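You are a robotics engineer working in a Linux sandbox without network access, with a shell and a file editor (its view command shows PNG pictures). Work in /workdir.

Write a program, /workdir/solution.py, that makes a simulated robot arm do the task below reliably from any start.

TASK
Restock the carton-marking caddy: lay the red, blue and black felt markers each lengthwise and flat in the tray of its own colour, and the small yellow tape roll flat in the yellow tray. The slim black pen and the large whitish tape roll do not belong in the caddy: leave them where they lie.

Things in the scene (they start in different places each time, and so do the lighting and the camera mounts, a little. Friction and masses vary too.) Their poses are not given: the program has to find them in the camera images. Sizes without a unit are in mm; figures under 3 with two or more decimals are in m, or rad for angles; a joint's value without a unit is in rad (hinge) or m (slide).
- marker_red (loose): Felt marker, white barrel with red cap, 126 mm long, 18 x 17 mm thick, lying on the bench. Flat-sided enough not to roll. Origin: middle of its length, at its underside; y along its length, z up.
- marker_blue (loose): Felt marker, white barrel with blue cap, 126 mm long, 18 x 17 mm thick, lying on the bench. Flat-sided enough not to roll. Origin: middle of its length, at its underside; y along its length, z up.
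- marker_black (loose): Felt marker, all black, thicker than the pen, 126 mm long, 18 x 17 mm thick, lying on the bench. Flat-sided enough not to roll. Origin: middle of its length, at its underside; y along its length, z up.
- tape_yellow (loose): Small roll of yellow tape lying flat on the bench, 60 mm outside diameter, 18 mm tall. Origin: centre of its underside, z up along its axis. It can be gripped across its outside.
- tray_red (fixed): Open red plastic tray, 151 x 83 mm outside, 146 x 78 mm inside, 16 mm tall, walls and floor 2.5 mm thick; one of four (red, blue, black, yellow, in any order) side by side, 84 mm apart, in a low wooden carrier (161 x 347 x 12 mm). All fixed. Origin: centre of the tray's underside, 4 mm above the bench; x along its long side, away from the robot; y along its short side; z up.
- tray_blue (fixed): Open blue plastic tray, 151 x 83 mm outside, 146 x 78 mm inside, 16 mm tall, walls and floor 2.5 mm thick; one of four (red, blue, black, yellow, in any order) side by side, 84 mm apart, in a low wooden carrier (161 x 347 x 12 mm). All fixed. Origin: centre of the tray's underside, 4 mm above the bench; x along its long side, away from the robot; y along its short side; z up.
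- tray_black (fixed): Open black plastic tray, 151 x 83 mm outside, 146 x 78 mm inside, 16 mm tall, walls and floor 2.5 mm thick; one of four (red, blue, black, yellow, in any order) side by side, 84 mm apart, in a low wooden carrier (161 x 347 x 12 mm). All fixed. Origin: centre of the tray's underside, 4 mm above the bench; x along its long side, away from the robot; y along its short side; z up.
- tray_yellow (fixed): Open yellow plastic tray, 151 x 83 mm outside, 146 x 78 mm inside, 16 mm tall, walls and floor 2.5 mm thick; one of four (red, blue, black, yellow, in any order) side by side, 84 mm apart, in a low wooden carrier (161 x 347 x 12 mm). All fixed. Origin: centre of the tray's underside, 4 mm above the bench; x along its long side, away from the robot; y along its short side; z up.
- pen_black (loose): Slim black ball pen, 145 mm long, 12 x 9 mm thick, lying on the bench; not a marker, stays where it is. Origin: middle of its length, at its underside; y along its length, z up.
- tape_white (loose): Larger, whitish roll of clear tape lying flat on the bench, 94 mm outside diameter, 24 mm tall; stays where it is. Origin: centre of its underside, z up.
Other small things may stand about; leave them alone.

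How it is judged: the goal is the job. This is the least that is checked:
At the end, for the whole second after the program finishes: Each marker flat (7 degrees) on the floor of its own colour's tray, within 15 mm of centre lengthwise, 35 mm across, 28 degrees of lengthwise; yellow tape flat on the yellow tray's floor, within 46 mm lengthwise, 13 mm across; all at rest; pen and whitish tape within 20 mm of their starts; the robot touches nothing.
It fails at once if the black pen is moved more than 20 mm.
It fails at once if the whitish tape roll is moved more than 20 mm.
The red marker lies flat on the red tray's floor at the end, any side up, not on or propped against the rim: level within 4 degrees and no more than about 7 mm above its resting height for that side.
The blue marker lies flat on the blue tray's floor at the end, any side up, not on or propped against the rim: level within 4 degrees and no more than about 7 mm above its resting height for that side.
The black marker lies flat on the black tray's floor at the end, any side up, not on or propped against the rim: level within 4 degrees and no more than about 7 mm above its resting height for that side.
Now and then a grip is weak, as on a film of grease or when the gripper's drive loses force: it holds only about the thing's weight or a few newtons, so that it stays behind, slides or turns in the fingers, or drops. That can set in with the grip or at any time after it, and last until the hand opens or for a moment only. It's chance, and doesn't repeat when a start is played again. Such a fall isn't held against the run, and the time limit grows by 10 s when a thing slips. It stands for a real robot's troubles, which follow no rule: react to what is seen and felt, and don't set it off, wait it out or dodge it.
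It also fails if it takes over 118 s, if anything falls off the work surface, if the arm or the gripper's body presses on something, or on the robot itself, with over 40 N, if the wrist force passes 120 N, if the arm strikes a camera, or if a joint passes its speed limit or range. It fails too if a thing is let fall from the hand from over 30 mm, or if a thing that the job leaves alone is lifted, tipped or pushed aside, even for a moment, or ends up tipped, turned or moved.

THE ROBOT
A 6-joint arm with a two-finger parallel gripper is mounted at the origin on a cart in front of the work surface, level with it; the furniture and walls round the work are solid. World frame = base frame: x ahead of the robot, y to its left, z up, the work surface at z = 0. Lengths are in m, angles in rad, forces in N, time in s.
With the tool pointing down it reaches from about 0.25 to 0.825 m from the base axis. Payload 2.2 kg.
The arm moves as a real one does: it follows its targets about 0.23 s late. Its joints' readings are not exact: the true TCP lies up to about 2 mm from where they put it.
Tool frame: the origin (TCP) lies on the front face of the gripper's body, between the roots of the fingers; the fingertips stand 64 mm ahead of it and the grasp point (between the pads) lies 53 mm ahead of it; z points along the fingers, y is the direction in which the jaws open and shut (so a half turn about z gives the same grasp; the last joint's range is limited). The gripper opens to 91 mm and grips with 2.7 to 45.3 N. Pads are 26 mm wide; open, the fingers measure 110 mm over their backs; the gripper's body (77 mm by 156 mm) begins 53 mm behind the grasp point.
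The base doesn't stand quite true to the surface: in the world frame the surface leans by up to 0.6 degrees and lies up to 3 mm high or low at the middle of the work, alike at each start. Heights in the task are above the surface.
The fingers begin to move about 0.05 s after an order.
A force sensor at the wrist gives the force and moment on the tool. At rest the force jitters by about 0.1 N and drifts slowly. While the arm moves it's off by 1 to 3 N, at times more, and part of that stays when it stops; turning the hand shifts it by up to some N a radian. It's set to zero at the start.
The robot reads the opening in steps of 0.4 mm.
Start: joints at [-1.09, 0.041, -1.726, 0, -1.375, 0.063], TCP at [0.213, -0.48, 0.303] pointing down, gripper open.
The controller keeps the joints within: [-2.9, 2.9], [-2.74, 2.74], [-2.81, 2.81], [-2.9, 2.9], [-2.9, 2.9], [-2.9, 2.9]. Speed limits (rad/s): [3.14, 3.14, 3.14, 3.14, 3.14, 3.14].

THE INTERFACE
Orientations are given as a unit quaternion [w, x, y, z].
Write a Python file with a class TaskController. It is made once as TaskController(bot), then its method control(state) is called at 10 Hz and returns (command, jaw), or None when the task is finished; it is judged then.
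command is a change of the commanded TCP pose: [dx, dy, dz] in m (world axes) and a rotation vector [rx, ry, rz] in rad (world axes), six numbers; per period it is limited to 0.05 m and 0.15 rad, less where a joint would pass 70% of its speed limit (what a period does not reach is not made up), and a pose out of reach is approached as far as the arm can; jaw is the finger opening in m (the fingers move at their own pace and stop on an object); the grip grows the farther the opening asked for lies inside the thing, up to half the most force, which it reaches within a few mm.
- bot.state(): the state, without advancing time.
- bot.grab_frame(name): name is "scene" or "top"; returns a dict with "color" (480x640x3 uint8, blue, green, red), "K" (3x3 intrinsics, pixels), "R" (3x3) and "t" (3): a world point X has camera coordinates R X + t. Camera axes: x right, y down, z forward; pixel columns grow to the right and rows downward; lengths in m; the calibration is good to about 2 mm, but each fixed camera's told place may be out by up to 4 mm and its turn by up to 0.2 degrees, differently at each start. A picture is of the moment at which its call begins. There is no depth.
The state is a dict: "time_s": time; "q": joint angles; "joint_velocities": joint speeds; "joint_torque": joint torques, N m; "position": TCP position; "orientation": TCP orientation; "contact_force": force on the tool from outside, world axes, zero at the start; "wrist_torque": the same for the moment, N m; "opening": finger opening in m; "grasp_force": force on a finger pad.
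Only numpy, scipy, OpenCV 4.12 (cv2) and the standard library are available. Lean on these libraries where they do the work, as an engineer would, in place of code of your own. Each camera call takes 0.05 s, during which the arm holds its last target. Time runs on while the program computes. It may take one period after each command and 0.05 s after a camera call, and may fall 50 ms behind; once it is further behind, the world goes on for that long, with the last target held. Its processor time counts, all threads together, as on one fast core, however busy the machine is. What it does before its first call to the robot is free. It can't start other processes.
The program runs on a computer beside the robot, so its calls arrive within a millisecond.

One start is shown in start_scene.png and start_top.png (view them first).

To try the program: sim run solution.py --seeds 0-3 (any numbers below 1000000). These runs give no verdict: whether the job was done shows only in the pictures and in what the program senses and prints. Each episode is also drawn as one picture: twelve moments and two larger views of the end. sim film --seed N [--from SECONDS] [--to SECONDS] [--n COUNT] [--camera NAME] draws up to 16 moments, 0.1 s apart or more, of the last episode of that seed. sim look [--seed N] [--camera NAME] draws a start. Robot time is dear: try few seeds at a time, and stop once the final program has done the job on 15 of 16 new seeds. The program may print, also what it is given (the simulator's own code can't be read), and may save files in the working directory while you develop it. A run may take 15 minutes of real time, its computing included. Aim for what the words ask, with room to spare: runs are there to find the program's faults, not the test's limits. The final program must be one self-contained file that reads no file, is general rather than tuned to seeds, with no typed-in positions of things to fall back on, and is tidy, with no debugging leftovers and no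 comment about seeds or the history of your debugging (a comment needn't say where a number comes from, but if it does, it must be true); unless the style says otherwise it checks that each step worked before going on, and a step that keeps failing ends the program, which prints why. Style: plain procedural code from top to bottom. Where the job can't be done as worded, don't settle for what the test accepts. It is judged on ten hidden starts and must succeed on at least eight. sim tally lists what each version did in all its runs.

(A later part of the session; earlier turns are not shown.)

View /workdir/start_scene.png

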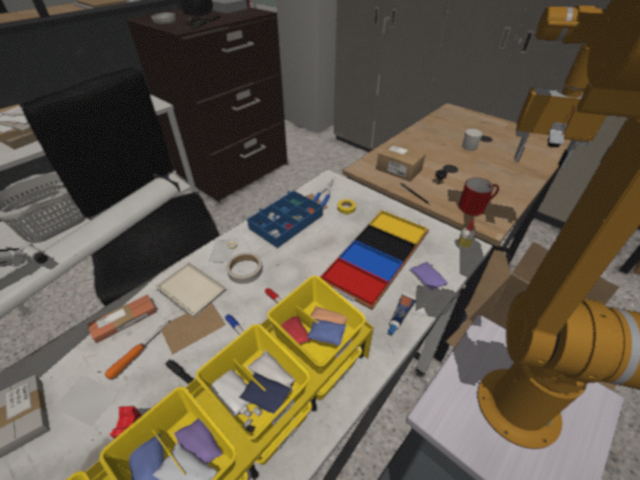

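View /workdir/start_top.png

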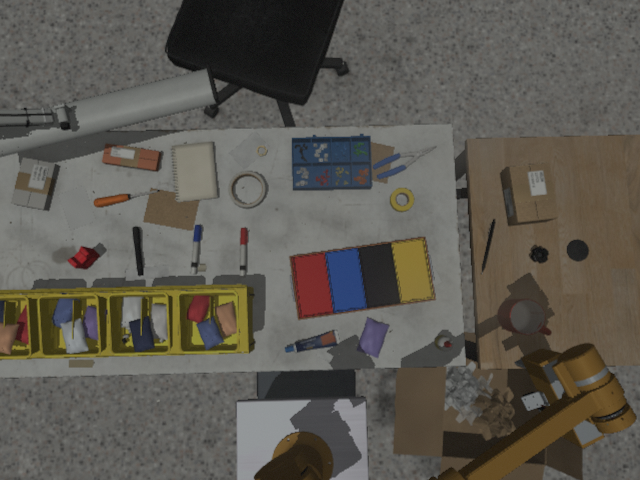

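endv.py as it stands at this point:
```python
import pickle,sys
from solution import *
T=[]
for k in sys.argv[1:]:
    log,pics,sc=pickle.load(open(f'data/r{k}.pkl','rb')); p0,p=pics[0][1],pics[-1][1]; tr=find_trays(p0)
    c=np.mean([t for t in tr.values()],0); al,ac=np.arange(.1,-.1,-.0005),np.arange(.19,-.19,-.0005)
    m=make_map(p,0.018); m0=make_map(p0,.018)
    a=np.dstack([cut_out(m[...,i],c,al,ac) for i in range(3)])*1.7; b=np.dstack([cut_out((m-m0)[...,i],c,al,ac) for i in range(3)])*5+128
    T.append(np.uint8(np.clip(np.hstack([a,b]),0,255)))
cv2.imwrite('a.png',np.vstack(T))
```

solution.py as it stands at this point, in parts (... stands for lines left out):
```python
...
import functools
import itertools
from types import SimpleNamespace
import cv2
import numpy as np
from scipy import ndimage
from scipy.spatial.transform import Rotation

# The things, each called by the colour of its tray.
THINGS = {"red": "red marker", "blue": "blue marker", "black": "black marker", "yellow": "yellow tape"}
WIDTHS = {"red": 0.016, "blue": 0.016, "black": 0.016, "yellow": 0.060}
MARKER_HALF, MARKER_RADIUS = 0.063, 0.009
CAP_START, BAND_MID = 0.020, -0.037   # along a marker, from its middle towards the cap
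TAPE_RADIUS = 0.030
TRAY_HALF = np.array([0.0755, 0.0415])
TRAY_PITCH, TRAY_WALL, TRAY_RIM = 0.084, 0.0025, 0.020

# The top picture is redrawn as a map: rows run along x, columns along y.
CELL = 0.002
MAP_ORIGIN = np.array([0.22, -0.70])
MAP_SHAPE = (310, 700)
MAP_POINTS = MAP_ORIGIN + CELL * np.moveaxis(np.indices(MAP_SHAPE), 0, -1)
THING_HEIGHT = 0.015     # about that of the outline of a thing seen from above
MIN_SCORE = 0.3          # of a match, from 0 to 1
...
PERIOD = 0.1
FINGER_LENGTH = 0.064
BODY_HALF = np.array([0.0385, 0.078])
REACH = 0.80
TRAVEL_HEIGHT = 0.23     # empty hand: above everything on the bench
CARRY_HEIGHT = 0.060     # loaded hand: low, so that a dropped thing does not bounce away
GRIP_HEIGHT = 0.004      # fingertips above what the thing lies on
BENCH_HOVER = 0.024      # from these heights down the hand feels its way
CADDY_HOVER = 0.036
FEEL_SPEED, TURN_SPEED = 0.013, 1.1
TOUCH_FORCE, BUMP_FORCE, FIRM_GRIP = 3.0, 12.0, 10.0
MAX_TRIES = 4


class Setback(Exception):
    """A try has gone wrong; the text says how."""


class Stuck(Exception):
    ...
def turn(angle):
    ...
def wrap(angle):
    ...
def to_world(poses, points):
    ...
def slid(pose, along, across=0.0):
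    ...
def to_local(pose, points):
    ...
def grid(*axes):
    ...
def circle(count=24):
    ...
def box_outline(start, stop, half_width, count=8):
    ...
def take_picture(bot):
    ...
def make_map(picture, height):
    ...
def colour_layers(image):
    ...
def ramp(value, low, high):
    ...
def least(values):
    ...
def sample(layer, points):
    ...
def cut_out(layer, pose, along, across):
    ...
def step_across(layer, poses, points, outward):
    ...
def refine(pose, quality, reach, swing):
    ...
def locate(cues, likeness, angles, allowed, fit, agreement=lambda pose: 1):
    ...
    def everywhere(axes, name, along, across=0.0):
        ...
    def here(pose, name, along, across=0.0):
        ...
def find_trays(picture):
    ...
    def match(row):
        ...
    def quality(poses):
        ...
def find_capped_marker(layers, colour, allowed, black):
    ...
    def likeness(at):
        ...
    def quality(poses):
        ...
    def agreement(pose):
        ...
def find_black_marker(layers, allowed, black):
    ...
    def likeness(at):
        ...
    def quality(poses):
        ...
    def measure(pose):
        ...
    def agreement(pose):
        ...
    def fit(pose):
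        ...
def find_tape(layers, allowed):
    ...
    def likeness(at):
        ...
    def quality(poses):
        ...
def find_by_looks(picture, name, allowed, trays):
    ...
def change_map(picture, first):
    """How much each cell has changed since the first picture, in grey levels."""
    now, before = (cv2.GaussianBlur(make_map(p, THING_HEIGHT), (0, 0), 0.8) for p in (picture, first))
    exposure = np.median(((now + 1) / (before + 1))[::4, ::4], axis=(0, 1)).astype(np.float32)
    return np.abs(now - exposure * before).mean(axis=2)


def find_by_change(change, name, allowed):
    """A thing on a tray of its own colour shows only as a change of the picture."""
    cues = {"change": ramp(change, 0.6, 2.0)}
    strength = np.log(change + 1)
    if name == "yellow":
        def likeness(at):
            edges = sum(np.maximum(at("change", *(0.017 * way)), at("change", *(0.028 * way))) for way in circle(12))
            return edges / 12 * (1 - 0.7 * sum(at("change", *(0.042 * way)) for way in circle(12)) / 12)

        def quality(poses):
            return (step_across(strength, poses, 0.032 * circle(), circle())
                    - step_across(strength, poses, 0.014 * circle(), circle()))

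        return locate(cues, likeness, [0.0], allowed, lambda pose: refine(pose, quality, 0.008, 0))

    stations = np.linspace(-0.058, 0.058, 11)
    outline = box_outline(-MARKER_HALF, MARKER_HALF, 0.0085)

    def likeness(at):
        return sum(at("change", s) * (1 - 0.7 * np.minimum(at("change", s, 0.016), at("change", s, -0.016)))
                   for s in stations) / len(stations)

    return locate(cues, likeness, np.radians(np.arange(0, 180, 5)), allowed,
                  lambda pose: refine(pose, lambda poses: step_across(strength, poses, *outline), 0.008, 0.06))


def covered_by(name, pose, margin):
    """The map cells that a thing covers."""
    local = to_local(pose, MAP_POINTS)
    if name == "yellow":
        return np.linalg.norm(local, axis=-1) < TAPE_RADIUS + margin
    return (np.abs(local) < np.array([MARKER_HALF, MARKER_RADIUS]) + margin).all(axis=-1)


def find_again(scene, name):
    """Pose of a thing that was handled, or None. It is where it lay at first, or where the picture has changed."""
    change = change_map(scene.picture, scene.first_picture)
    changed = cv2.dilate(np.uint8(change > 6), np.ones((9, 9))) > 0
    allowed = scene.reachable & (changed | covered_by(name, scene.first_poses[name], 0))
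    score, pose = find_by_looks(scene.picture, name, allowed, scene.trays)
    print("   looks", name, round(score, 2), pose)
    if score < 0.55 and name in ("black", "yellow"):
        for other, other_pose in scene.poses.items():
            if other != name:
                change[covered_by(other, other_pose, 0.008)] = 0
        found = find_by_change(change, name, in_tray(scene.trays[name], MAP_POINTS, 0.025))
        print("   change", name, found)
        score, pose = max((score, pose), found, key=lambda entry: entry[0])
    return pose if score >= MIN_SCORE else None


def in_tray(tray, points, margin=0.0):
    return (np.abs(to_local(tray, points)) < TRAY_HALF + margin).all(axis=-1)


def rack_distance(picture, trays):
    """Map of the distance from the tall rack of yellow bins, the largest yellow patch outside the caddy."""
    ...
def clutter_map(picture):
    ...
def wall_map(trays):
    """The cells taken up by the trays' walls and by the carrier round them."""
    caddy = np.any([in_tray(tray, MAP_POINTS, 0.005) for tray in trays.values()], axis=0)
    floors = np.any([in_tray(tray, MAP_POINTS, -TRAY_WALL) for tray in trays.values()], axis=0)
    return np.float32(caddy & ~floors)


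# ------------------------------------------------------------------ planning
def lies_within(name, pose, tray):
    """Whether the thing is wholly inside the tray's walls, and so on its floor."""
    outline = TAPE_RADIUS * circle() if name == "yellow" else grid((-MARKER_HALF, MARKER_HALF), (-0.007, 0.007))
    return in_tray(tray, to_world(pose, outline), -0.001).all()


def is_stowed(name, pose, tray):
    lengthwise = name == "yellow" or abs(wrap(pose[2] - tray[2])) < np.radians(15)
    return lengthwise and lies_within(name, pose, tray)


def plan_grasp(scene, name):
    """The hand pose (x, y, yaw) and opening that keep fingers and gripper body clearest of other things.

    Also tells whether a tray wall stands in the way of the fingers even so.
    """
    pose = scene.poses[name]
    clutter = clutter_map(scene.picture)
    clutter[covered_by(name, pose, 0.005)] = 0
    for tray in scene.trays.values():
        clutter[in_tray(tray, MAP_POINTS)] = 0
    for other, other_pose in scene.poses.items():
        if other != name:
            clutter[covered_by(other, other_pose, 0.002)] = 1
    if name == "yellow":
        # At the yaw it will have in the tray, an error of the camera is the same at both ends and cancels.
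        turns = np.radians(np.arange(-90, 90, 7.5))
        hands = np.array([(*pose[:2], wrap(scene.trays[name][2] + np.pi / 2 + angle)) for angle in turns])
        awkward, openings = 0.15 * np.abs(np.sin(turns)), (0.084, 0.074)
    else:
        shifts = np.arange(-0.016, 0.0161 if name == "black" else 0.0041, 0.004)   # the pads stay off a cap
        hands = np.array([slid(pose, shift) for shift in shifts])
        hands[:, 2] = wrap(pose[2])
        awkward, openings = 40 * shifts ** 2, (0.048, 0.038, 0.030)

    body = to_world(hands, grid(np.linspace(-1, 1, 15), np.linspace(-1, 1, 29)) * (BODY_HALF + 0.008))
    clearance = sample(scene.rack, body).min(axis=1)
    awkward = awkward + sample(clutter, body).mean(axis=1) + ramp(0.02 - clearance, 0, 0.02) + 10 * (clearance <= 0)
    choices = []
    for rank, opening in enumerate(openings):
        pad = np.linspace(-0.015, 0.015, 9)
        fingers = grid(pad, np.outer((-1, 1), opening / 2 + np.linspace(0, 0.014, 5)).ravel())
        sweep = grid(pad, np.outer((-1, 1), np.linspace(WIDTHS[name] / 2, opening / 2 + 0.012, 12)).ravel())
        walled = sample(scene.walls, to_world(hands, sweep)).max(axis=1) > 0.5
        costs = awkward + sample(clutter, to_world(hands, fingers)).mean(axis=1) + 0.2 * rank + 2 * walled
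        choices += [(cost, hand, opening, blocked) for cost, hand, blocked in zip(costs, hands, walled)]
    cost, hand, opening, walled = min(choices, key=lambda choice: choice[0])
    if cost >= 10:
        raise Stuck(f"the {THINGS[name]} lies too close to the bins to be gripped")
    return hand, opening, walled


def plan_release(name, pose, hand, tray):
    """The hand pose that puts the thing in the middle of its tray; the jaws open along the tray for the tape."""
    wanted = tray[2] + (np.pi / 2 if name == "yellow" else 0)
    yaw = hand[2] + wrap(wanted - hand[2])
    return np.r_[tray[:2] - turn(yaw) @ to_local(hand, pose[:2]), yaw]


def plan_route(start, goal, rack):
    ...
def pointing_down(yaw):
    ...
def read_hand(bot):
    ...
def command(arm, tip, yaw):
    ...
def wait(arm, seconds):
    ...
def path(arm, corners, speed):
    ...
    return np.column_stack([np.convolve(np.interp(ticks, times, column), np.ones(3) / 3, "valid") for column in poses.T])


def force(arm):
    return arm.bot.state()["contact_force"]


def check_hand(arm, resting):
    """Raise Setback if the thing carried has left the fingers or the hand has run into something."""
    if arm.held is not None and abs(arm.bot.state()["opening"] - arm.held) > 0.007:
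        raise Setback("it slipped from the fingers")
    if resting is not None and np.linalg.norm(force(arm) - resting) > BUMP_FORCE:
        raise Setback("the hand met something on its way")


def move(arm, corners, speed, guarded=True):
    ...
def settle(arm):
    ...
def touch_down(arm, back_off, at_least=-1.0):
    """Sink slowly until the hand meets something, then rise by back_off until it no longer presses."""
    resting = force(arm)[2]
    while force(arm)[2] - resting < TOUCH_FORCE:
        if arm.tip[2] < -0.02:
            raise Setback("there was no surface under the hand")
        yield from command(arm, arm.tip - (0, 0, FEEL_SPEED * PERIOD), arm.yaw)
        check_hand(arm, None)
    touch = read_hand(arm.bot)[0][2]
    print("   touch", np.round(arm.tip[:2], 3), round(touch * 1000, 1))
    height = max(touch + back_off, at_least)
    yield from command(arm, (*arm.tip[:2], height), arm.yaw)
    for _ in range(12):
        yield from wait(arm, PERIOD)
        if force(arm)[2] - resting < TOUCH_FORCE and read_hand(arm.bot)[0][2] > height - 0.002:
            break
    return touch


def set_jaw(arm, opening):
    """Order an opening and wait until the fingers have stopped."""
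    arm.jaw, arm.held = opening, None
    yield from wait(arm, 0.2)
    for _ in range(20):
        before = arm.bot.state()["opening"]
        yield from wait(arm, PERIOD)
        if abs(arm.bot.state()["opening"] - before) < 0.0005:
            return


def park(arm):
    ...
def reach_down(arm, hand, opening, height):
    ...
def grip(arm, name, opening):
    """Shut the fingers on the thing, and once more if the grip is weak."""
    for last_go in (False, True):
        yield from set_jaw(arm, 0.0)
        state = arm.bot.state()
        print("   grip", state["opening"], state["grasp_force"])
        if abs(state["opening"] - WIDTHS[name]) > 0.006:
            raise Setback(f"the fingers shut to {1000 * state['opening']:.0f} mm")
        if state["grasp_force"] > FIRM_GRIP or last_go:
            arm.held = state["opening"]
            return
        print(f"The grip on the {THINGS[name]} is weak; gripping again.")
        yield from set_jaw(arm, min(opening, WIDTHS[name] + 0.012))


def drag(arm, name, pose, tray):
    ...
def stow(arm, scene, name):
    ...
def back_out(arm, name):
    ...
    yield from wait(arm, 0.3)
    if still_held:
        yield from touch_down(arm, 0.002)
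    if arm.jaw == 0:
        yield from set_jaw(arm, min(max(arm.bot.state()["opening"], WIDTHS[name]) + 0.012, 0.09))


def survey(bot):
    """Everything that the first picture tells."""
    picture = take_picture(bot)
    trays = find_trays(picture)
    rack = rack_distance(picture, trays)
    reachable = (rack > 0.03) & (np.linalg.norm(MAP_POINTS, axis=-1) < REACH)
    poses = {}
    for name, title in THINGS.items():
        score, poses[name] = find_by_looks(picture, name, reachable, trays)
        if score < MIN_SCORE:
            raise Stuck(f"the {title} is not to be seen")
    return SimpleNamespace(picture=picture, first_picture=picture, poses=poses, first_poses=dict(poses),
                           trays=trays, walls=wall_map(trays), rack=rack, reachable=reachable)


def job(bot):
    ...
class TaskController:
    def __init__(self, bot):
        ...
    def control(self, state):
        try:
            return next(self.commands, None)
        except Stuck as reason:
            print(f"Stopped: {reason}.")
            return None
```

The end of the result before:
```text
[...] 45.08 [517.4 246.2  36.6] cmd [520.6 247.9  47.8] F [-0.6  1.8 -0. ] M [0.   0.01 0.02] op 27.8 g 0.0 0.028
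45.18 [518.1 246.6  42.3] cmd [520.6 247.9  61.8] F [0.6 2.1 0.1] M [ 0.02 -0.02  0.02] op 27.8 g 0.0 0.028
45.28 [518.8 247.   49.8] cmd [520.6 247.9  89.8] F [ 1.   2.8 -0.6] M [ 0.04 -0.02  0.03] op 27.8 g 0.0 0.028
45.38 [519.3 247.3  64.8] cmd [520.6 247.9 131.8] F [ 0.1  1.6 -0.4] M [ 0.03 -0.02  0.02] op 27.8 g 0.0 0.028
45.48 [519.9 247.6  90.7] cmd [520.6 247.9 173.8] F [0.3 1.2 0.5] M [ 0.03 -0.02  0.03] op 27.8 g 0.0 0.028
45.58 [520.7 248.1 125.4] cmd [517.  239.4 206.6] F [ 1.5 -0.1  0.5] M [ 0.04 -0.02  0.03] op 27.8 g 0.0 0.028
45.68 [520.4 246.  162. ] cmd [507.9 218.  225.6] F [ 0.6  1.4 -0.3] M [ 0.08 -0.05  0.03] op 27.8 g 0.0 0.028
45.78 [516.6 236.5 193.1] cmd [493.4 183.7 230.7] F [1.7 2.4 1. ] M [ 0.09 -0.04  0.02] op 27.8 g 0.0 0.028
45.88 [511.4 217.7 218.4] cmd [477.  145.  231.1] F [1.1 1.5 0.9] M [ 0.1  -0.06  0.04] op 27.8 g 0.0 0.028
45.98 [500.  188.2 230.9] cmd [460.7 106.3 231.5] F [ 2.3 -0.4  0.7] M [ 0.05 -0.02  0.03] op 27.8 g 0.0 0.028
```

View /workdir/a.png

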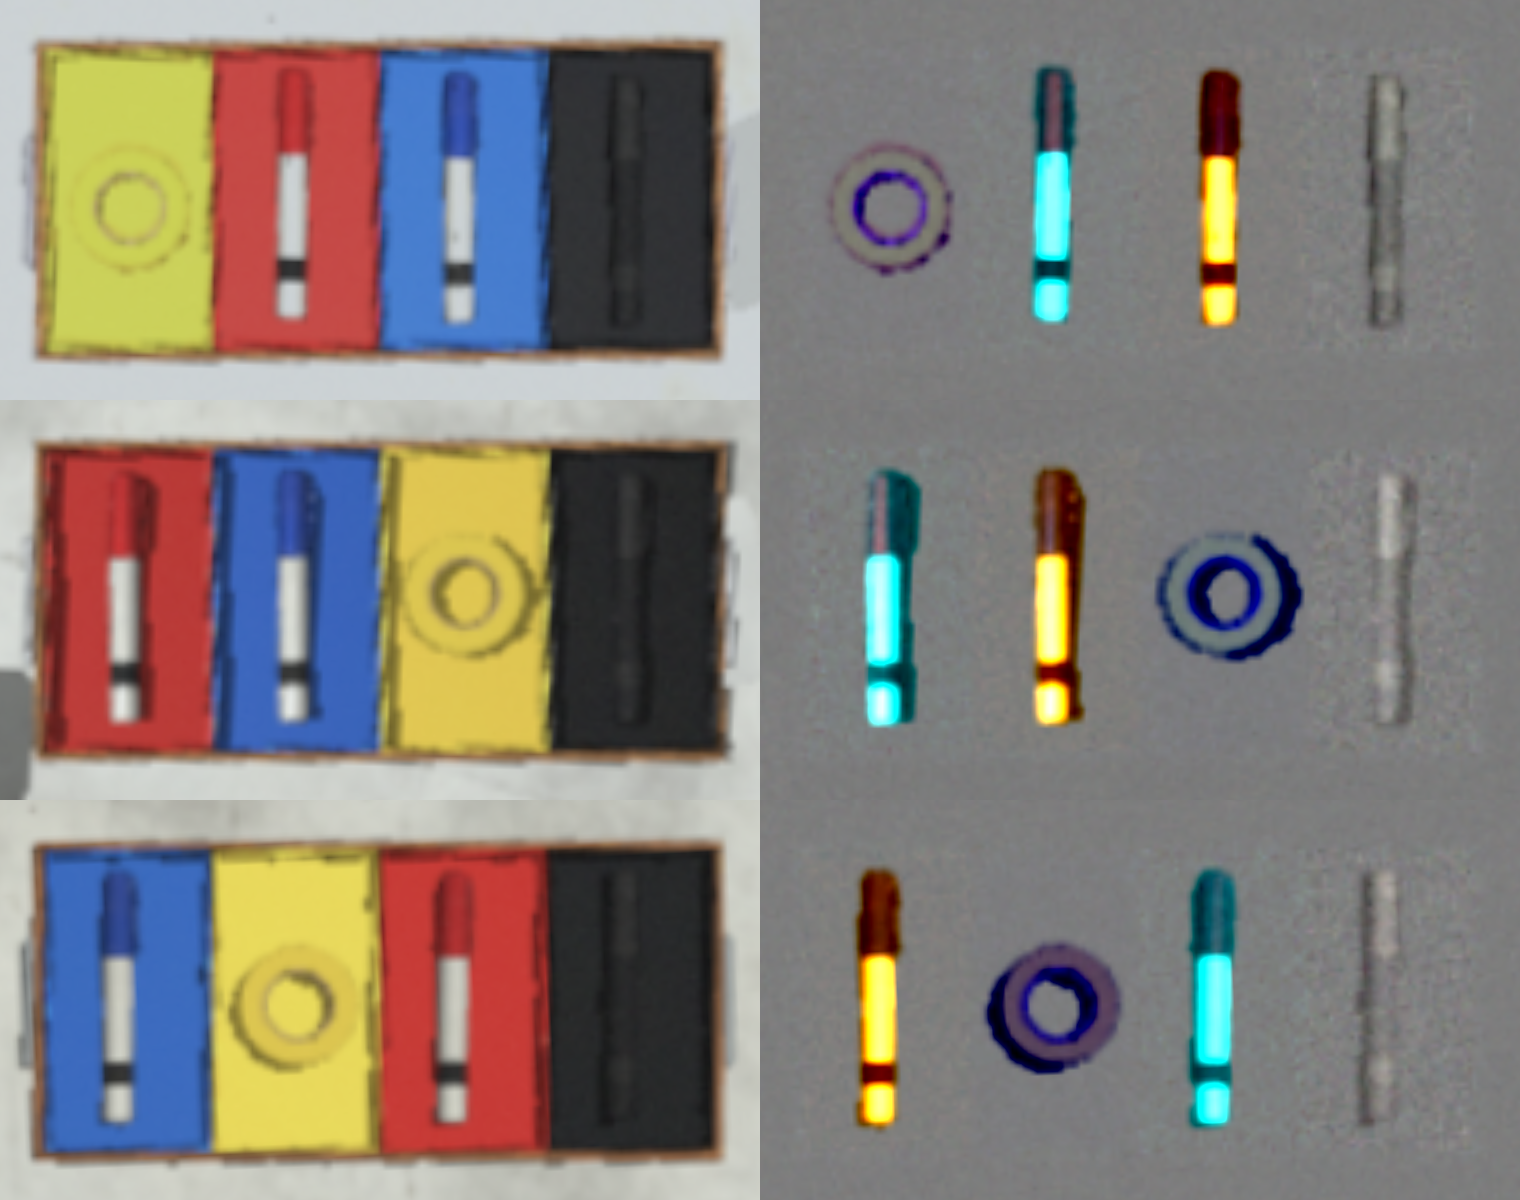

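```bash
cd /workdir; python3 - <<'E'
s=open('solution.py').read()
def rep(a,b):
    global s
    assert s.count(a)==1,a
    s=s.replace(a,b)
def between(a,b,new):
    global s
    i=s.index(a); j=s.index(b,i); s=s[:i]+new+s[j:]
between("def find_by_change(","def covered_by(",'''def find_tape_by_change(picture, change, allowed):
    """On its own tray the tape shows only as two rings of changed picture; its pale core fixes the centre."""
    yellow = colour_layers(make_map(picture, THING_HEIGHT))["yellow"]

    def likeness(at):
        rings = sum(at("change", *(CORE_RADIUS * way)) + at("change", *(0.028 * way)) for way in circle(12)) / 24
        return rings * (1 - 0.7 * sum(at("change", *(0.042 * way)) for way in circle(12)) / 12)

    def quality(poses):
        inside, core, outside = (sample(yellow, to_world(poses, (CORE_RADIUS + k * 0.005) * circle())) for k in (-1, 0, 1))
        return np.clip(np.minimum(inside, outside) - core, -0.02, 0.06).sum(axis=1)

    return locate({"change": ramp(change, 0.6, 2.0)}, likeness, [0.0], allowed,
                  lambda pose: refine(pose, quality, 0.009, 0),
                  lambda pose: ramp(quality(pose)[0] / len(circle()), -0.01, 0.015))


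def find_marker_by_change(change, allowed):
    """On its own tray the black marker shows only as a faint bar of changed picture."""
    changed = ramp(change, 0.6, 2.0)
    stations = np.linspace(-0.058, 0.058, 11)
    footprint = grid(np.linspace(-MARKER_HALF, MARKER_HALF, 43), np.linspace(-0.008, 0.008, 5))

    def likeness(at):
        return sum(at("change", s) * (1 - 0.7 * np.minimum(at("change", s, 0.016), at("change", s, -0.016)))
                   for s in stations) / len(stations)

    def quality(poses):
        return sample(changed, to_world(poses, footprint)).sum(axis=1)

    return locate({"change": changed}, likeness, np.radians(np.arange(0, 180, 5)), allowed,
                  lambda pose: refine(pose, quality, 0.009, 0.06))


''')
between("def find_again(","def in_tray(",'''def on_walls(scene, name, pose):
    """Whether the thing lies on, or is propped against, the top of a tray wall."""
    return scene.walls[covered_by(name, pose, -0.003)].any()


def find_again(scene, name):
    """Pose of a thing that was handled, or None. It is where it lay at first, or where the picture has changed."""
    change = change_map(scene.picture, scene.first_picture)
    changed = cv2.dilate(np.uint8(change > 6), np.ones((9, 9))) > 0
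    allowed = scene.reachable & (changed | covered_by(name, scene.first_poses[name], 0))
    found = [find_by_looks(scene.picture, name, allowed, scene.trays)]
    if found[0][0] < 0.55:
        for other, other_pose in scene.poses.items():
            if other != name:
                change[covered_by(other, other_pose, 0.008)] = 0
        own_tray = in_tray(scene.trays[name], MAP_POINTS, 0.025)
        if name == "black":
            found.append(find_marker_by_change(change, own_tray))
        if name == "yellow":
            found.append(find_tape_by_change(scene.picture, change, own_tray))
    score, pose = max(found, key=lambda entry: entry[0])
    print("   seen", name, [round(float(f[0]), 2) for f in found])
    if score < MIN_SCORE:
        return None
    # In the caddy it lies higher than the map's plane, and so nearer to the point under the camera.
    in_caddy = any(in_tray(tray, pose[:2]) for tray in scene.trays.values())
    raised = 0.015 if on_walls(scene, name, pose) else TRAY_FLOOR if in_caddy else 0.0
    camera = -scene.picture["R"].T @ scene.picture["t"]
    return np.r_[pose[:2] + (camera[:2] - pose[:2]) * raised / camera[2], pose[2]]


''')
rep("TAPE_RADIUS = 0.030","TAPE_RADIUS, CORE_RADIUS = 0.030, 0.017")
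rep("TRAY_PITCH, TRAY_WALL, TRAY_RIM = 0.084, 0.0025, 0.020","TRAY_PITCH, TRAY_WALL = 0.084, 0.0025\nTRAY_FLOOR, TRAY_RIM = 0.0065, 0.020   # heights above the bench")
between("def lies_within(","def plan_grasp(",'''def is_stowed(name, pose, tray):
    """Whether the thing is clear of the tray's walls all round, and so on its floor, and a marker lengthwise."""
    if name == "yellow":
        return in_tray(tray, pose[:2], -TRAY_WALL - TAPE_RADIUS - 0.001)
    ends = to_world(pose, [(-MARKER_HALF, 0), (MARKER_HALF, 0)])[0]
    inside = np.abs(to_local(tray, ends)) < TRAY_HALF - TRAY_WALL - (0.0015, MARKER_RADIUS)
    return inside.all() and abs(wrap(pose[2] - tray[2])) < np.radians(15)


''')
between("        shifts = np.arange(-0.016","    body = to_world",'''        # The pads stay off a coloured cap, which is thicker than the barrel.
        shifts = grid(np.arange(-0.016, 0.0161 if name == "black" else 0.0041, 0.004), (-0.006, 0, 0.006))
        hands = np.array([slid(pose, *shift) for shift in shifts])
        hands[:, 2] = wrap(pose[2])
        awkward, openings = 40 * shifts[:, 0] ** 2 + 30 * np.abs(shifts[:, 1]), (0.048, 0.038)

''')
rep("opening / 2 + 0.012, 12)","opening / 2 + 0.0145, 14)")
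rep("def plan_release(name, pose, hand, tray):",'''def plan_drag(scene, pose):
    """Where to draw a thing that lies against a wall: to the middle of its tray, or away from the caddy."""
    tray = min(scene.trays.values(), key=lambda tray: np.linalg.norm(tray[:2] - pose[:2]))
    local = to_local(tray, pose[:2])
    beyond = local - np.clip(local, -TRAY_HALF, TRAY_HALF)
    if not beyond.any():
        return tray[:2]
    return pose[:2] + turn(tray[2]) @ beyond * 0.025 / np.linalg.norm(beyond)


def plan_release(name, pose, hand, tray):''')
rep('''    return np.r_[tray[:2] - turn(yaw) @ to_local(hand, pose[:2]), yaw]''','''    return slid(np.r_[tray[:2], yaw], -to_local(hand, pose[:2])[0])''')
between("def check_hand(","def move(",'''def is_holding(arm):
    return arm.jaw == 0 and arm.bot.state()["opening"] > 0.005


def check_hand(arm, resting):
    """Raise Setback if the thing carried has left the fingers or the hand has run into something."""
    if arm.carrying and not is_holding(arm):
        arm.slips += 1
        raise Setback("it slipped from the fingers")
    if resting is not None and np.linalg.norm(force(arm) - resting) > BUMP_FORCE:
        raise Setback("the hand met something on its way")


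''')
rep("arm.jaw, arm.held = opening, None","arm.jaw, arm.carrying = opening, False")
rep("arm.held = state[\"opening\"]","arm.carrying = True")
rep("    return touch\n","")
between("def drag(","def survey(",'''def lift(arm):
    """Raise the thing, but no farther if the grip fails: here a fall does the least harm."""
    resting = force(arm)
    for pose in path(arm, [(*arm.tip[:2], CARRY_HEIGHT, arm.yaw)], 0.12):
        yield from command(arm, pose[:3], pose[3])
        check_hand(arm, resting)
        if arm.bot.state()["grasp_force"] < FIRM_GRIP:
            raise Setback("the grip went weak")


def release(arm):
    """Lower the thing until it rests on something, and let go."""
    yield from touch_down(arm, 0.002)
    yield from set_jaw(arm, min(arm.bot.state()["opening"] + 0.016, 0.09))


def drag(arm, hand, spot):
    """Draw a thing to a spot by pressing lightly on it with the shut fingers."""
    yield from reach_down(arm, hand, 0.001, CADDY_HOVER)
    yield from touch_down(arm, -0.001)
    yield from move(arm, [(*spot, arm.tip[2], arm.yaw)], 0.04, guarded=False)
    yield from wait(arm, 0.3)
    yield from move(arm, [(*spot, arm.tip[2] + 0.006, arm.yaw)], 0.03, guarded=False)
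    yield from wait(arm, 0.2)


def stow(arm, scene, name):
    """One try at putting a thing into its tray. Returns True if it was carried there."""
    pose = scene.poses[name]
    hand, opening, walled = plan_grasp(scene, name)
    propped = on_walls(scene, name, pose)
    print("   plan", np.round(hand, 3), opening, walled, propped)
    if walled and not propped:
        print(f"The {THINGS[name]} lies too near a tray wall to be gripped; drawing it away.")
        yield from drag(arm, np.r_[pose[:2], hand[2]] + scene.aim, plan_drag(scene, pose) + scene.aim[:2])
        return False
    goal = plan_release(name, pose, hand, scene.trays[name])
    hand, goal = hand + scene.aim, goal + scene.aim
    route = plan_route(hand[:2], goal[:2], scene.rack)

    near_caddy = any(in_tray(tray, pose[:2], 0.06) for tray in scene.trays.values())
    yield from reach_down(arm, hand, opening, CADDY_HOVER if near_caddy else BENCH_HOVER)
    if propped:
        yield from touch_down(arm, 0.002, at_least=TRAY_RIM + 0.003 if walled else TRAY_FLOOR + 0.007)
    else:
        yield from touch_down(arm, GRIP_HEIGHT)
    yield from grip(arm, name)
    yield from lift(arm)
    yaws = [hand[2]] * (len(route) > 1) + [goal[2]] * 2
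    yield from move(arm, [(*corner, CARRY_HEIGHT, yaw) for corner, yaw in zip(route, yaws)], 0.25)
    yield from move(arm, [(*goal[:2], TRAY_RIM + 0.010, goal[2])], 0.12)
    yield from settle(arm)
    yield from release(arm)
    return True


def back_out(arm):
    """After a setback: stop where the hand is, and set down whatever is still in it."""
    arm.carrying = False
    tip, _ = read_hand(arm.bot)
    yield from move(arm, [(*tip[:2], max(tip[2], arm.tip[2]), arm.yaw)], 0.3, guarded=False)
    yield from wait(arm, 0.5)
    if is_holding(arm):
        yield from release(arm)


''')
between("def grip(","def lift(",'''def grip(arm, name):
    """Shut the fingers on the thing, and once more if the grip is weak."""
    for _ in range(2):
        yield from set_jaw(arm, 0.0)
        state = arm.bot.state()
        print("   grip", state["opening"], state["grasp_force"])
        if abs(state["opening"] - WIDTHS[name]) < 0.006 and state["grasp_force"] > FIRM_GRIP:
            arm.carrying = True
            return
        print(f"No firm grip on the {THINGS[name]}: {1000 * state['opening']:.0f} mm, {state['grasp_force']:.1f} N.")
        yield from set_jaw(arm, min(max(state["opening"], WIDTHS[name]) + 0.012, 0.09))
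    raise Setback("the fingers got no firm grip")


''')
rep("rack=rack, reachable=reachable)","rack=rack, reachable=reachable, aim=np.zeros(3))")
between("def job(","class TaskController",'''def look_again(bot, scene, names):
    scene.picture = take_picture(bot)
    for name in names:
        pose = find_again(scene, name)
        if pose is None:
            raise Stuck(f"the {THINGS[name]} is no longer to be seen")
        scene.poses[name] = pose
        print("   in tray", name, np.round(to_local(scene.trays[name], pose[:2]) * 1000, 1), round(np.degrees(wrap(pose[2] - scene.trays[name][2])), 1))


def correct_aim(scene, name):
    """The jaws centre a marker, so what it is seen to lie off its tray's centre line is the camera's error."""
    tray, pose = scene.trays[name], scene.poses[name]
    off_line = to_local(tray, pose[:2])[1]
    if is_stowed(name, pose, tray) and abs(off_line) < 0.01:
        scene.aim[:2] -= turn(tray[2]) @ (0, off_line)


def job(bot):
    tip, rotation = read_hand(bot)
    yaw = rotation.as_euler("xyz")[2]
    arm = SimpleNamespace(bot=bot, tip=tip, yaw=yaw, tcp=bot.state()["position"], rotation=rotation,
                          jaw=bot.state()["opening"], carrying=False, slips=0, parking=np.r_[tip, yaw])
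    scene = survey(bot)
    tries = dict.fromkeys(THINGS, 0)
    while waiting := [name for name in THINGS if not is_stowed(name, scene.poses[name], scene.trays[name])]:
        name = waiting[0]
        if tries[name] == MAX_TRIES:
            raise Stuck(f"the {THINGS[name]} is still not in its tray after {MAX_TRIES} tries")
        if bot.state()["time_s"] + TIME_FOR_A_TRY > TIME_LIMIT + TIME_FOR_A_SLIP * arm.slips:
            raise Stuck(f"there is no time left for the {THINGS[name]}")
        tries[name] += 1
        carried = False
        try:
            carried = yield from stow(arm, scene, name)
        except Setback as trouble:
            print(f"Try {tries[name]} with the {THINGS[name]} failed: {trouble}.")
            yield from back_out(arm)
        yield from park(arm)
        look_again(bot, scene, [handled for handled in THINGS if tries[handled]])
        if carried and name in ("red", "blue"):
            correct_aim(scene, name)
    print("All four things are in their trays.")


''')
rep("MAX_TRIES = 4\n","MAX_TRIES = 5\nTIME_LIMIT, TIME_FOR_A_SLIP, TIME_FOR_A_TRY = 118.0, 10.0, 15.0\n")
rep("except Stuck as reason","except (Stuck, Setback) as reason")
open('solution.py','w').write(s)
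E
cat > tr.py <<'E'
import pickle,sys,glob,solution
from solution import *
solution.print=lambda *a: None
for k in (sys.argv[1:] or sorted(glob.glob('data/r[0-9]*.pkl'))):
    log,pics,sc=pickle.load(open(k,'rb')); solution.take_picture=lambda b: pics[0][1]
    s=survey(None); s.picture=pics[-1][1]; o=k; L=[]
    solution.print=lambda *a: L.append(a[2])
    for n in THINGS:
        p=find_again(s,n)
        if p is None: o+=f' {n} None {L[-1]}'; continue
        s.poses[n]=p; o+=f' {n} {np.round(to_local(s.trays[n],p[:2])*1e3,1)} {L[-1] if L else ""}'
    print(o)
E
python3 tr.py
```

```text
data/r0.pkl red [0.9 1.6] [1.0] blue [0.2 2. ] [1.0] black [-0.6  2.1] [0.0, 0.92] yellow [3.3 0.6] [0.0, 1.0]
data/r1.pkl red [3.2 2.3] [1.0] blue [0.7 3. ] [1.0] black [-5.3  4.7] [0.0, 0.88] yellow [-4.3 -1. ] [0.06, 0.99]
data/r2.pkl red [0.9 1.9] [1.0] blue [1.2 1.6] [1.0] black [-1.4 -1.6] [0.0, 0.78] yellow [2.9 0.2] [0.27, 0.99]
data/r3.pkl red [2.6 5.9] [1.0] blue [0.9 5.2] [1.0] black [0.  8.9] [0.0, 0.81] yellow [-3.8 -0.3] [0.2, 1.0]
```

```bash
cd /workdir; python3 - <<'E'
import pickle,solution
from solution import *
np.set_printoptions(linewidth=200,suppress=True)
for k in range(4):
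    log,pics,sc=pickle.load(open(f'data/r{k}.pkl','rb')); tr=find_trays(pics[0][1]); ch=change_map(pics[-1][1],pics[0][1])
    s,p=find_marker_by_change(ch,in_tray(tr['black'],MAP_POINTS,0.025)); q=slid(tr['black'],0,to_local(tr['black'],p[:2])[1])
    print(k,s,to_local(tr['black'],p[:2])*1e3,np.degrees(wrap(p[2]-q[2])));print(cut_out(ch,q,np.arange(-.08,.081,.004),np.linspace(-.008,.008,5)).mean(1).round(1))
E
```

```text
0 0.9172380814159458 [-0.51477282  0.70611128] -1.1079916925209004
[0.2 0.2 0.6 0.4 0.5 1.3 1.6 1.7 1.5 1.8 2.7 2.7 1.8 1.2 1.6 1.4 0.9 0.9 1.  0.9 1.2 1.2 1.4 1.3 1.1 3.  4.  3.2 2.9 3.3 2.9 3.1 3.6 4.4 3.7 2.2 0.4 0.7 0.5 0.4 0.2]
1 0.8779867928136479 [-5.12323467  3.66694488] -0.4927437038125046
[0.1 0.2 0.4 0.5 2.7 5.2 5.5 5.2 4.6 2.7 2.3 2.8 4.1 5.4 5.7 5.4 5.3 5.4 4.9 5.  6.  6.1 6.2 5.4 5.  4.2 4.5 4.6 4.5 3.9 3.7 3.6 4.  4.1 3.4 2.5 1.5 0.2 0.6 0.3 0.2]
2 0.7763111013752791 [-1.20798941 -2.72579236] 0.458366236104659
[0.1 0.2 0.3 0.4 1.6 2.6 3.6 3.3 3.  3.8 4.8 5.  4.5 3.3 3.1 2.5 2.5 2.2 2.6 2.6 2.6 2.6 2.5 2.5 2.5 3.1 5.3 5.1 4.3 4.3 4.  4.  4.7 5.7 5.7 4.2 1.2 0.5 0.4 0.3 0.2]
3 0.8147412324984175 [0.31189133 7.6146111 ] -2.2888697589332625
[0.2 0.4 0.5 0.3 1.5 4.  3.2 3.2 3.1 3.2 3.6 3.7 3.6 3.  2.6 2.4 2.8 2.8 2.4 3.  3.8 3.4 3.1 2.9 3.2 2.9 3.5 3.9 3.7 3.8 4.4 3.9 3.9 4.4 4.8 4.3 2.5 0.4 0.6 0.4 0.2]
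```

```bash
cd /workdir; python3 - <<'E'
s=open('solution.py').read()
s=s.replace("lambda pose: refine(pose, quality, 0.009, 0.06))","lambda pose: refine(refine(pose, quality, 0.012, 0.06), quality, 0.006, 0.04))")
open('solution.py','w').write(s)
E
python3 tr.py
cat > inject.py <<'E'

# fault injection: the first try with some things is set down in the wrong place
_pr=plan_release; _done=set(); _sv=survey; _S=[]
def survey(bot):
    _S.append(_sv(bot)); return _S[0]
def plan_release(name,pose,hand,tray):
    if name in FAULTS and name not in _done:
        _done.add(name); other,a,c,yaw=FAULTS[name]; T=_S[0].trays
        if other=='edge':
            t=max(T.values(),key=lambda t:t[1])
        else: t=T[other]
        tray=slid(t,a,c)+[0,0,np.radians(yaw)]; print("INJECT",name,FAULTS[name])
    return _pr(name,pose,hand,tray)
_ca=correct_aim
E
mk(){ (cat solution.py; echo "FAULTS=$2"; cat inject.py devtail.py) > $1; }
mk f1.py "{'red':('blue',0,0.021,0),'black':('black',0.02,0,0)}"
mk f2.py "{'blue':('red',0.0,0.03,70),'yellow':('yellow',0,0.022,0)}"
sim run f1.py --seeds 5-5; sim run f2.py --seeds 6-6
```

```text
data/r0.pkl red [0.9 1.6] [1.0] blue [0.2 2. ] [1.0] black [-0.7  2.2] [0.0, 0.91] yellow [3.3 0.6] [0.0, 1.0]
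data/r1.pkl red [3.2 2.3] [1.0] blue [0.7 3. ] [1.0] black [3.  5.1] [0.0, 0.87] yellow [-4.3 -1. ] [0.06, 0.99]
data/r2.pkl red [0.9 1.9] [1.0] blue [1.2 1.6] [1.0] black [ 0.8 -1.8] [0.0, 0.83] yellow [2.9 0.2] [0.27, 0.99]
data/r3.pkl red [2.6 5.9] [1.0] blue [0.9 5.2] [1.0] black [0.4 9.8] [0.0, 0.82] yellow [-3.8 -0.3] [0.2, 1.0]
seed 5: ran (109.42 s, 3.38 s of it while the program computed)
  peaks (forces smoothed over 0.04 s; joint_speed as a share of its limit): {'wrist_N': 35.42, 'joint_speed': 0.36}
  printed:
       plan [0.522 0.143 0.228] 0.048 False False
    INJECT red ('blue', 0, 0.021, 0)
       touch [0.522 0.143] -2.5
       grip 0.014896 22.15013306820765
       touch [ 0.473 -0.184] 10.1
       seen red [1.0]
       in tray red [  0.7 106.3] -0.6
       plan [ 0.474 -0.183 -0.118] 0.048 True False
    The red marker lies too near a tray wall to be gripped; drawing it away.
       touch [ 0.47  -0.183] 22.2
       seen red [1.0]
       in tray red [-3.2 90.4] -0.6
       plan [ 0.463 -0.204 -0.118] 0.038 False False
       touch [ 0.463 -0.204] 6.2
       grip 0.014896 22.200714256614447
       touch [ 0.458 -0.288] 10.6
       seen red [1.0]
       in tray red [1.3 2.4] -0.7
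       plan [ 0.538  0.244 -0.305] 0.048 False False
       touch [0.537 0.242] -3.2
       grip 0.014896 22.400241494178772
       touch [ 0.45  -0.205] 10.2
       seen red [1.0]
       in tray red [1.3 2.4] -0.7
       seen blue [1.0]
       in tray blue [-0.1 -0.3] -1.4
       plan [ 0.523 -0.481 -0.115] 0.048 False False
    INJECT black ('black', 0.02, 0, 0)
       touch [ 0.523 -0.483] 0.8
       grip 0.015288 21.896930214661978
    Try 1 with the black marker failed: the grip went weak.
       touch [ 0.522 -0.483] 0.6
       seen red [1.0]
       in tray red [1.2 2.6] -0.2
       seen blue [1.0]
       in tray blue [-0.3 -0.4] -1.4
       seen black [1.0]
       in tray black [  83.4 -351.9] -1.2
       plan [ 0.529 -0.481 -0.129] 0.048 False False
       touch [ 0.528 -0.483] 0.8
       grip 0.015288 21.88991413632463
       touch [ 0.483 -0.124] 9.7
       seen red [1.0]
       in tray red [1.3 2.4] -0.7
       seen blue [1.0]
       in tray blue [-0.1 -0.3] -1.4
       seen black [0.47, 1.0]
       in tray black [ 1.7 -0.5] -1.0
       plan [0.674 0.099 1.463] 0.084 False False
       touch [0.674 0.097] -1.5
       grip 0.0588 22.648699319384598
       touch [ 0.484 -0.04 ] 9.3
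       seen red [1.0]
       in tray red [1.3 2.4] -0.7
       seen blue [1.0]
       in tray blue [-0.1 -0.3] -1.4
       seen black [0.48, 1.0]
       in tray black [ 1.6 -0.4] -1.0
       seen yellow [0.24, 1.0]
       in tray yellow [-0.5  1.1] 6.2
    All four things are in their trays.
    log 36677
seed 5 drawn, picture: /workdir/pics/film_18_5.png
1 run
seed 6: ran (34.93 s, 0.88 s of it while the program computed)
  peaks (forces smoothed over 0.04 s; joint_speed as a share of its limit): {'wrist_N': 18.53, 'joint_speed': 0.37}
  printed:
       plan [0.525 0.255 0.21 ] 0.048 False False
       touch [0.525 0.255] -3.3
       grip 0.014896 22.182096687611192
       touch [ 0.44  -0.051] 9.3
       seen red [1.0]
       in tray red [ 1.7 -1.4] -0.3
       plan [ 0.526 -0.485 -0.118] 0.048 False False
    INJECT blue ('red', 0.0, 0.03, 70)
       touch [ 0.525 -0.484] 0.8
       grip 0.015288 21.898465154496243
       touch [ 0.436 -0.019] 23.9
       seen red [0.0]
    Stopped: the red marker is no longer to be seen.
    log 30002
seed 6 drawn, picture: /workdir/pics/film_19_6.png
1 run
```

```bash
cd /workdir; python3 - <<'E'
s=open('solution.py').read()
def rep(a,b):
    global s
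    assert s.count(a)==1,a
    s=s.replace(a,b)
def between(a,b,new):
    global s
    i=s.index(a); j=s.index(b,i); s=s[:i]+new+s[j:]
between("def look_again(","def correct_aim(",'''def look_again(bot, scene, last, others):
    """Find the thing handled last, and those handled before, which it may have knocked or be lying on."""
    scene.picture = take_picture(bot)
    for name in [last, *others]:
        pose = find_again(scene, name)
        if pose is not None:
            scene.poses[name] = pose
            print("   in tray", name, np.round(to_local(scene.trays[name], pose[:2]) * 1000, 1), round(np.degrees(wrap(pose[2] - scene.trays[name][2])), 1))
        elif name == last or is_stowed(last, scene.poses[last], scene.trays[last]):
            raise Stuck(f"the {THINGS[name]} is no longer to be seen")


''')
rep("look_again(bot, scene, [handled for handled in THINGS if tries[handled]])","look_again(bot, scene, name, [other for other in order if tries[other] and other != name])")
rep('''    while waiting := [name for name in THINGS if not is_stowed(name, scene.poses[name], scene.trays[name])]:
        name = waiting[0]
''','''    order = plan_order(scene)
    name = None
    while waiting := [thing for thing in order if not is_stowed(thing, scene.poses[thing], scene.trays[thing])]:
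        name = name if name in waiting else waiting[0]
''')
rep("def plan_grasp(",'''def plan_order(scene):
    """The order in which things are carried over filled trays least often, in case one is dropped."""
    def passes_over(name, other):
        return in_tray(scene.trays[other], np.linspace(scene.poses[name][:2], scene.trays[name][:2], 50)).any()

    return min(itertools.permutations(THINGS),
               key=lambda order: sum(passes_over(later, earlier) for earlier, later in itertools.combinations(order, 2)))


def plan_grasp(''')
rep('''        return sample(changed, to_world(poses, footprint)).sum(axis=1)
''','''        return sample(changed, to_world(poses, footprint)).sum(axis=1) + step_across(changed, poses, *outline)
''')
rep('''np.linspace(-0.008, 0.008, 5))

    def likeness''','''np.linspace(-0.008, 0.008, 5))
    outline = box_outline(-MARKER_HALF, MARKER_HALF, MARKER_RADIUS)

    def likeness''')
open('solution.py','w').write(s)
E
python3 tr.py data/r[0-3].pkl data/r36677.pkl
mk(){ (cat solution.py; echo "FAULTS=$2"; cat inject.py devtail.py) > $1; }
mk f2.py "{'blue':('red',0.0,0.03,70),'yellow':('yellow',0,0.022,0)}"
mk f1.py "{'black':('black',0.02,0,0),'yellow':('red',0.04,0,0)}"
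sim run f2.py --seeds 6-6 | grep -v "seen.*\[1.0\]"; sim run f1.py --seeds 7-7| grep -v "seen.*\[1.0\]"
```

```text
data/r0.pkl red [0.9 1.6] [1.0] blue [0.2 2. ] [1.0] black [-1.3  4. ] [0.0, 0.75] yellow [3.3 0.6] [0.0, 1.0]
data/r1.pkl red [3.2 2.3] [1.0] blue [0.7 3. ] [1.0] black [3.  5.1] [0.0, 0.87] yellow [-4.3 -1. ] [0.06, 0.99]
data/r2.pkl red [0.9 1.9] [1.0] blue [1.2 1.6] [1.0] black [-0.9 -2.1] [0.0, 0.79] yellow [2.9 0.2] [0.27, 0.99]
data/r3.pkl red [2.6 5.9] [1.0] blue [0.9 5.2] [1.0] black [0.6 9.8] [0.0, 0.82] yellow [-3.8 -0.3] [0.2, 1.0]
data/r36677.pkl red [1.3 2.4] [1.0] blue [-0.1 -0.3] [1.0] black [-1.3 -2.4] [0.48, 1.0] yellow [-0.5  1.1] [0.24, 1.0]
seed 6: ran (100.99 s, 3.34 s of it while the program computed)
  peaks (forces smoothed over 0.04 s; joint_speed as a share of its limit): {'wrist_N': 20.86, 'joint_speed': 0.41}
  printed:
       plan [ 0.526 -0.485 -0.118] 0.048 False False
    INJECT blue ('red', 0.0, 0.03, 70)
       touch [ 0.526 -0.485] 0.8
       grip 0.015288 21.968544998441075
       touch [ 0.436 -0.021] 21.2
       in tray blue [  0.3 108.2] 68.0
       plan [ 0.433 -0.042  1.306] 0.048 False True
       touch [ 0.433 -0.042] 5.0
       grip 0.014896 22.463698089122772
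       touch [ 0.434 -0.136] 12.0
       in tray blue [ 3.9 -1. ] 1.6
       plan [0.534 0.383 0.03 ] 0.048 False False
       touch [0.534 0.384] -4.3
       grip 0.014896 22.33181118965149
       touch [ 0.454 -0.302] 10.9
       seen black [0.0, 0.88]
       in tray black [3.5 1.8] 0.3
       in tray blue [ 3.9 -0.9] 1.6
       plan [0.525 0.255 0.21 ] 0.048 False False
       touch [0.525 0.256] -3.3
       grip 0.014896 22.177669366355985
       touch [ 0.44 -0.05] 9.2
       in tray red [1.7 0.1] 0.9
       in tray blue [ 3.9 -1. ] 1.6
       seen black [0.0, 0.92]
       in tray black [3.5 2.3] 1.1
       plan [ 0.638 -0.284 -1.451] 0.084 False False
    INJECT yellow ('yellow', 0, 0.022, 0)
       touch [ 0.637 -0.284] 0.8
       grip 0.058016 22.61806681007033
       touch [ 0.457 -0.195] 23.5
       seen yellow [0.17, 0.98]
       in tray yellow [ 0.9 17.1] -6.8
       in tray blue [ 3.9 -0.9] 1.6
       seen black [0.0, 0.81]
       in tray black [3.  1.8] 0.6
       in tray red [1.7 0.1] 0.9
       plan [ 0.459 -0.2   -1.451] 0.084 False True
       touch [ 0.459 -0.199] 6.2
       grip 0.058408 22.639270529608666
       touch [ 0.46  -0.216] 12.1
       seen yellow [0.0, 1.0]
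       in tray yellow [-3.3  3.3] -6.8
       in tray blue [ 3.9 -0.9] 1.6
       seen black [0.0, 0.91]
       in tray black [3.6 2.3] 1.2
       in tray red [1.7 0.1] 0.9
    All four things are in their trays.
    log 30003
seed 6 drawn, picture: /workdir/pics/film_20_6.png
1 run
seed 7: ran (108.69 s, 4.74 s of it while the program computed)
  peaks (forces smoothed over 0.04 s; joint_speed as a share of its limit): {'wrist_N': 21.79, 'joint_speed': 0.38}
  printed:
       plan [0.541 0.262 0.113] 0.048 False False
    INJECT black ('black', 0.02, 0, 0)
       touch [0.541 0.262] -3.3
       grip 0.015288 22.058586945832985
       touch [ 0.476 -0.271] 22.6
       seen black [0.0, 1.0]
       in tray black [15.2  6.2] 1.1
       plan [ 0.487 -0.271 -0.027] 0.038 False True
       touch [ 0.487 -0.271] 6.7
       grip 0.01568 22.647668548590097
       touch [ 0.472 -0.271] 11.9
       seen black [0.0, 1.0]
       in tray black [8.7 2.2] -0.5
       plan [ 0.481 -0.269 -0.056] 0.038 False False
       touch [ 0.481 -0.269] 6.7
       grip 0.015288 21.89623867234758
       touch [ 0.472 -0.271] 10.6
       seen black [0.06, 1.0]
       in tray black [-2.6  3.2] 1.8
       plan [ 0.515  0.13  -0.012] 0.048 False False
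       touch [0.515 0.13 ] -2.5
       grip 0.014896 22.19008424319327
       touch [ 0.476 -0.187] 10.1
       in tray blue [2.3 2.1] -0.1
       seen black [0.0, 1.0]
       in tray black [0.5 3. ] 4.3
       plan [ 0.521  0.36  -0.022] 0.048 False False
       touch [0.521 0.358] -4.2
       grip 0.014896 22.16884549241513
       touch [ 0.483 -0.021] 9.1
       in tray red [ 1.5 -1.3] -0.0
       seen black [0.12, 1.0]
       in tray black [0.4 4.1] 2.4
       in tray blue [2.3 2.1] -0.1
       plan [ 0.646 -0.267  1.393] 0.084 False False
    INJECT yellow ('red', 0.04, 0, 0)
       touch [ 0.646 -0.267] 0.9
       grip 0.058016 22.586694830476866
       touch [ 0.524 -0.022] 23.7
       in tray yellow [42.6 82.6] 2.7
       seen black [0.12, 1.0]
       in tray black [0.4 4.1] 2.6
       in tray blue [2.3 2.1] -0.1
       seen red [0.0]
       plan [ 0.526 -0.023 -1.094] 0.084 True False
    The yellow tape lies too near a tray wall to be gripped; drawing it away.
    Try 2 with the yellow tape failed: the arm did not get to where it was sent.
       in tray yellow [40.4 83.2] 2.7
       seen black [0.0, 1.0]
       in tray black [-2.7  3.9] 0.9
       in tray blue [2.3 2.1] -0.1
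       seen red [0.0]
    Stopped: there is no time left for the yellow tape.
    log 52421
seed 7 drawn, picture: /workdir/pics/film_21_7.png
1 run
```

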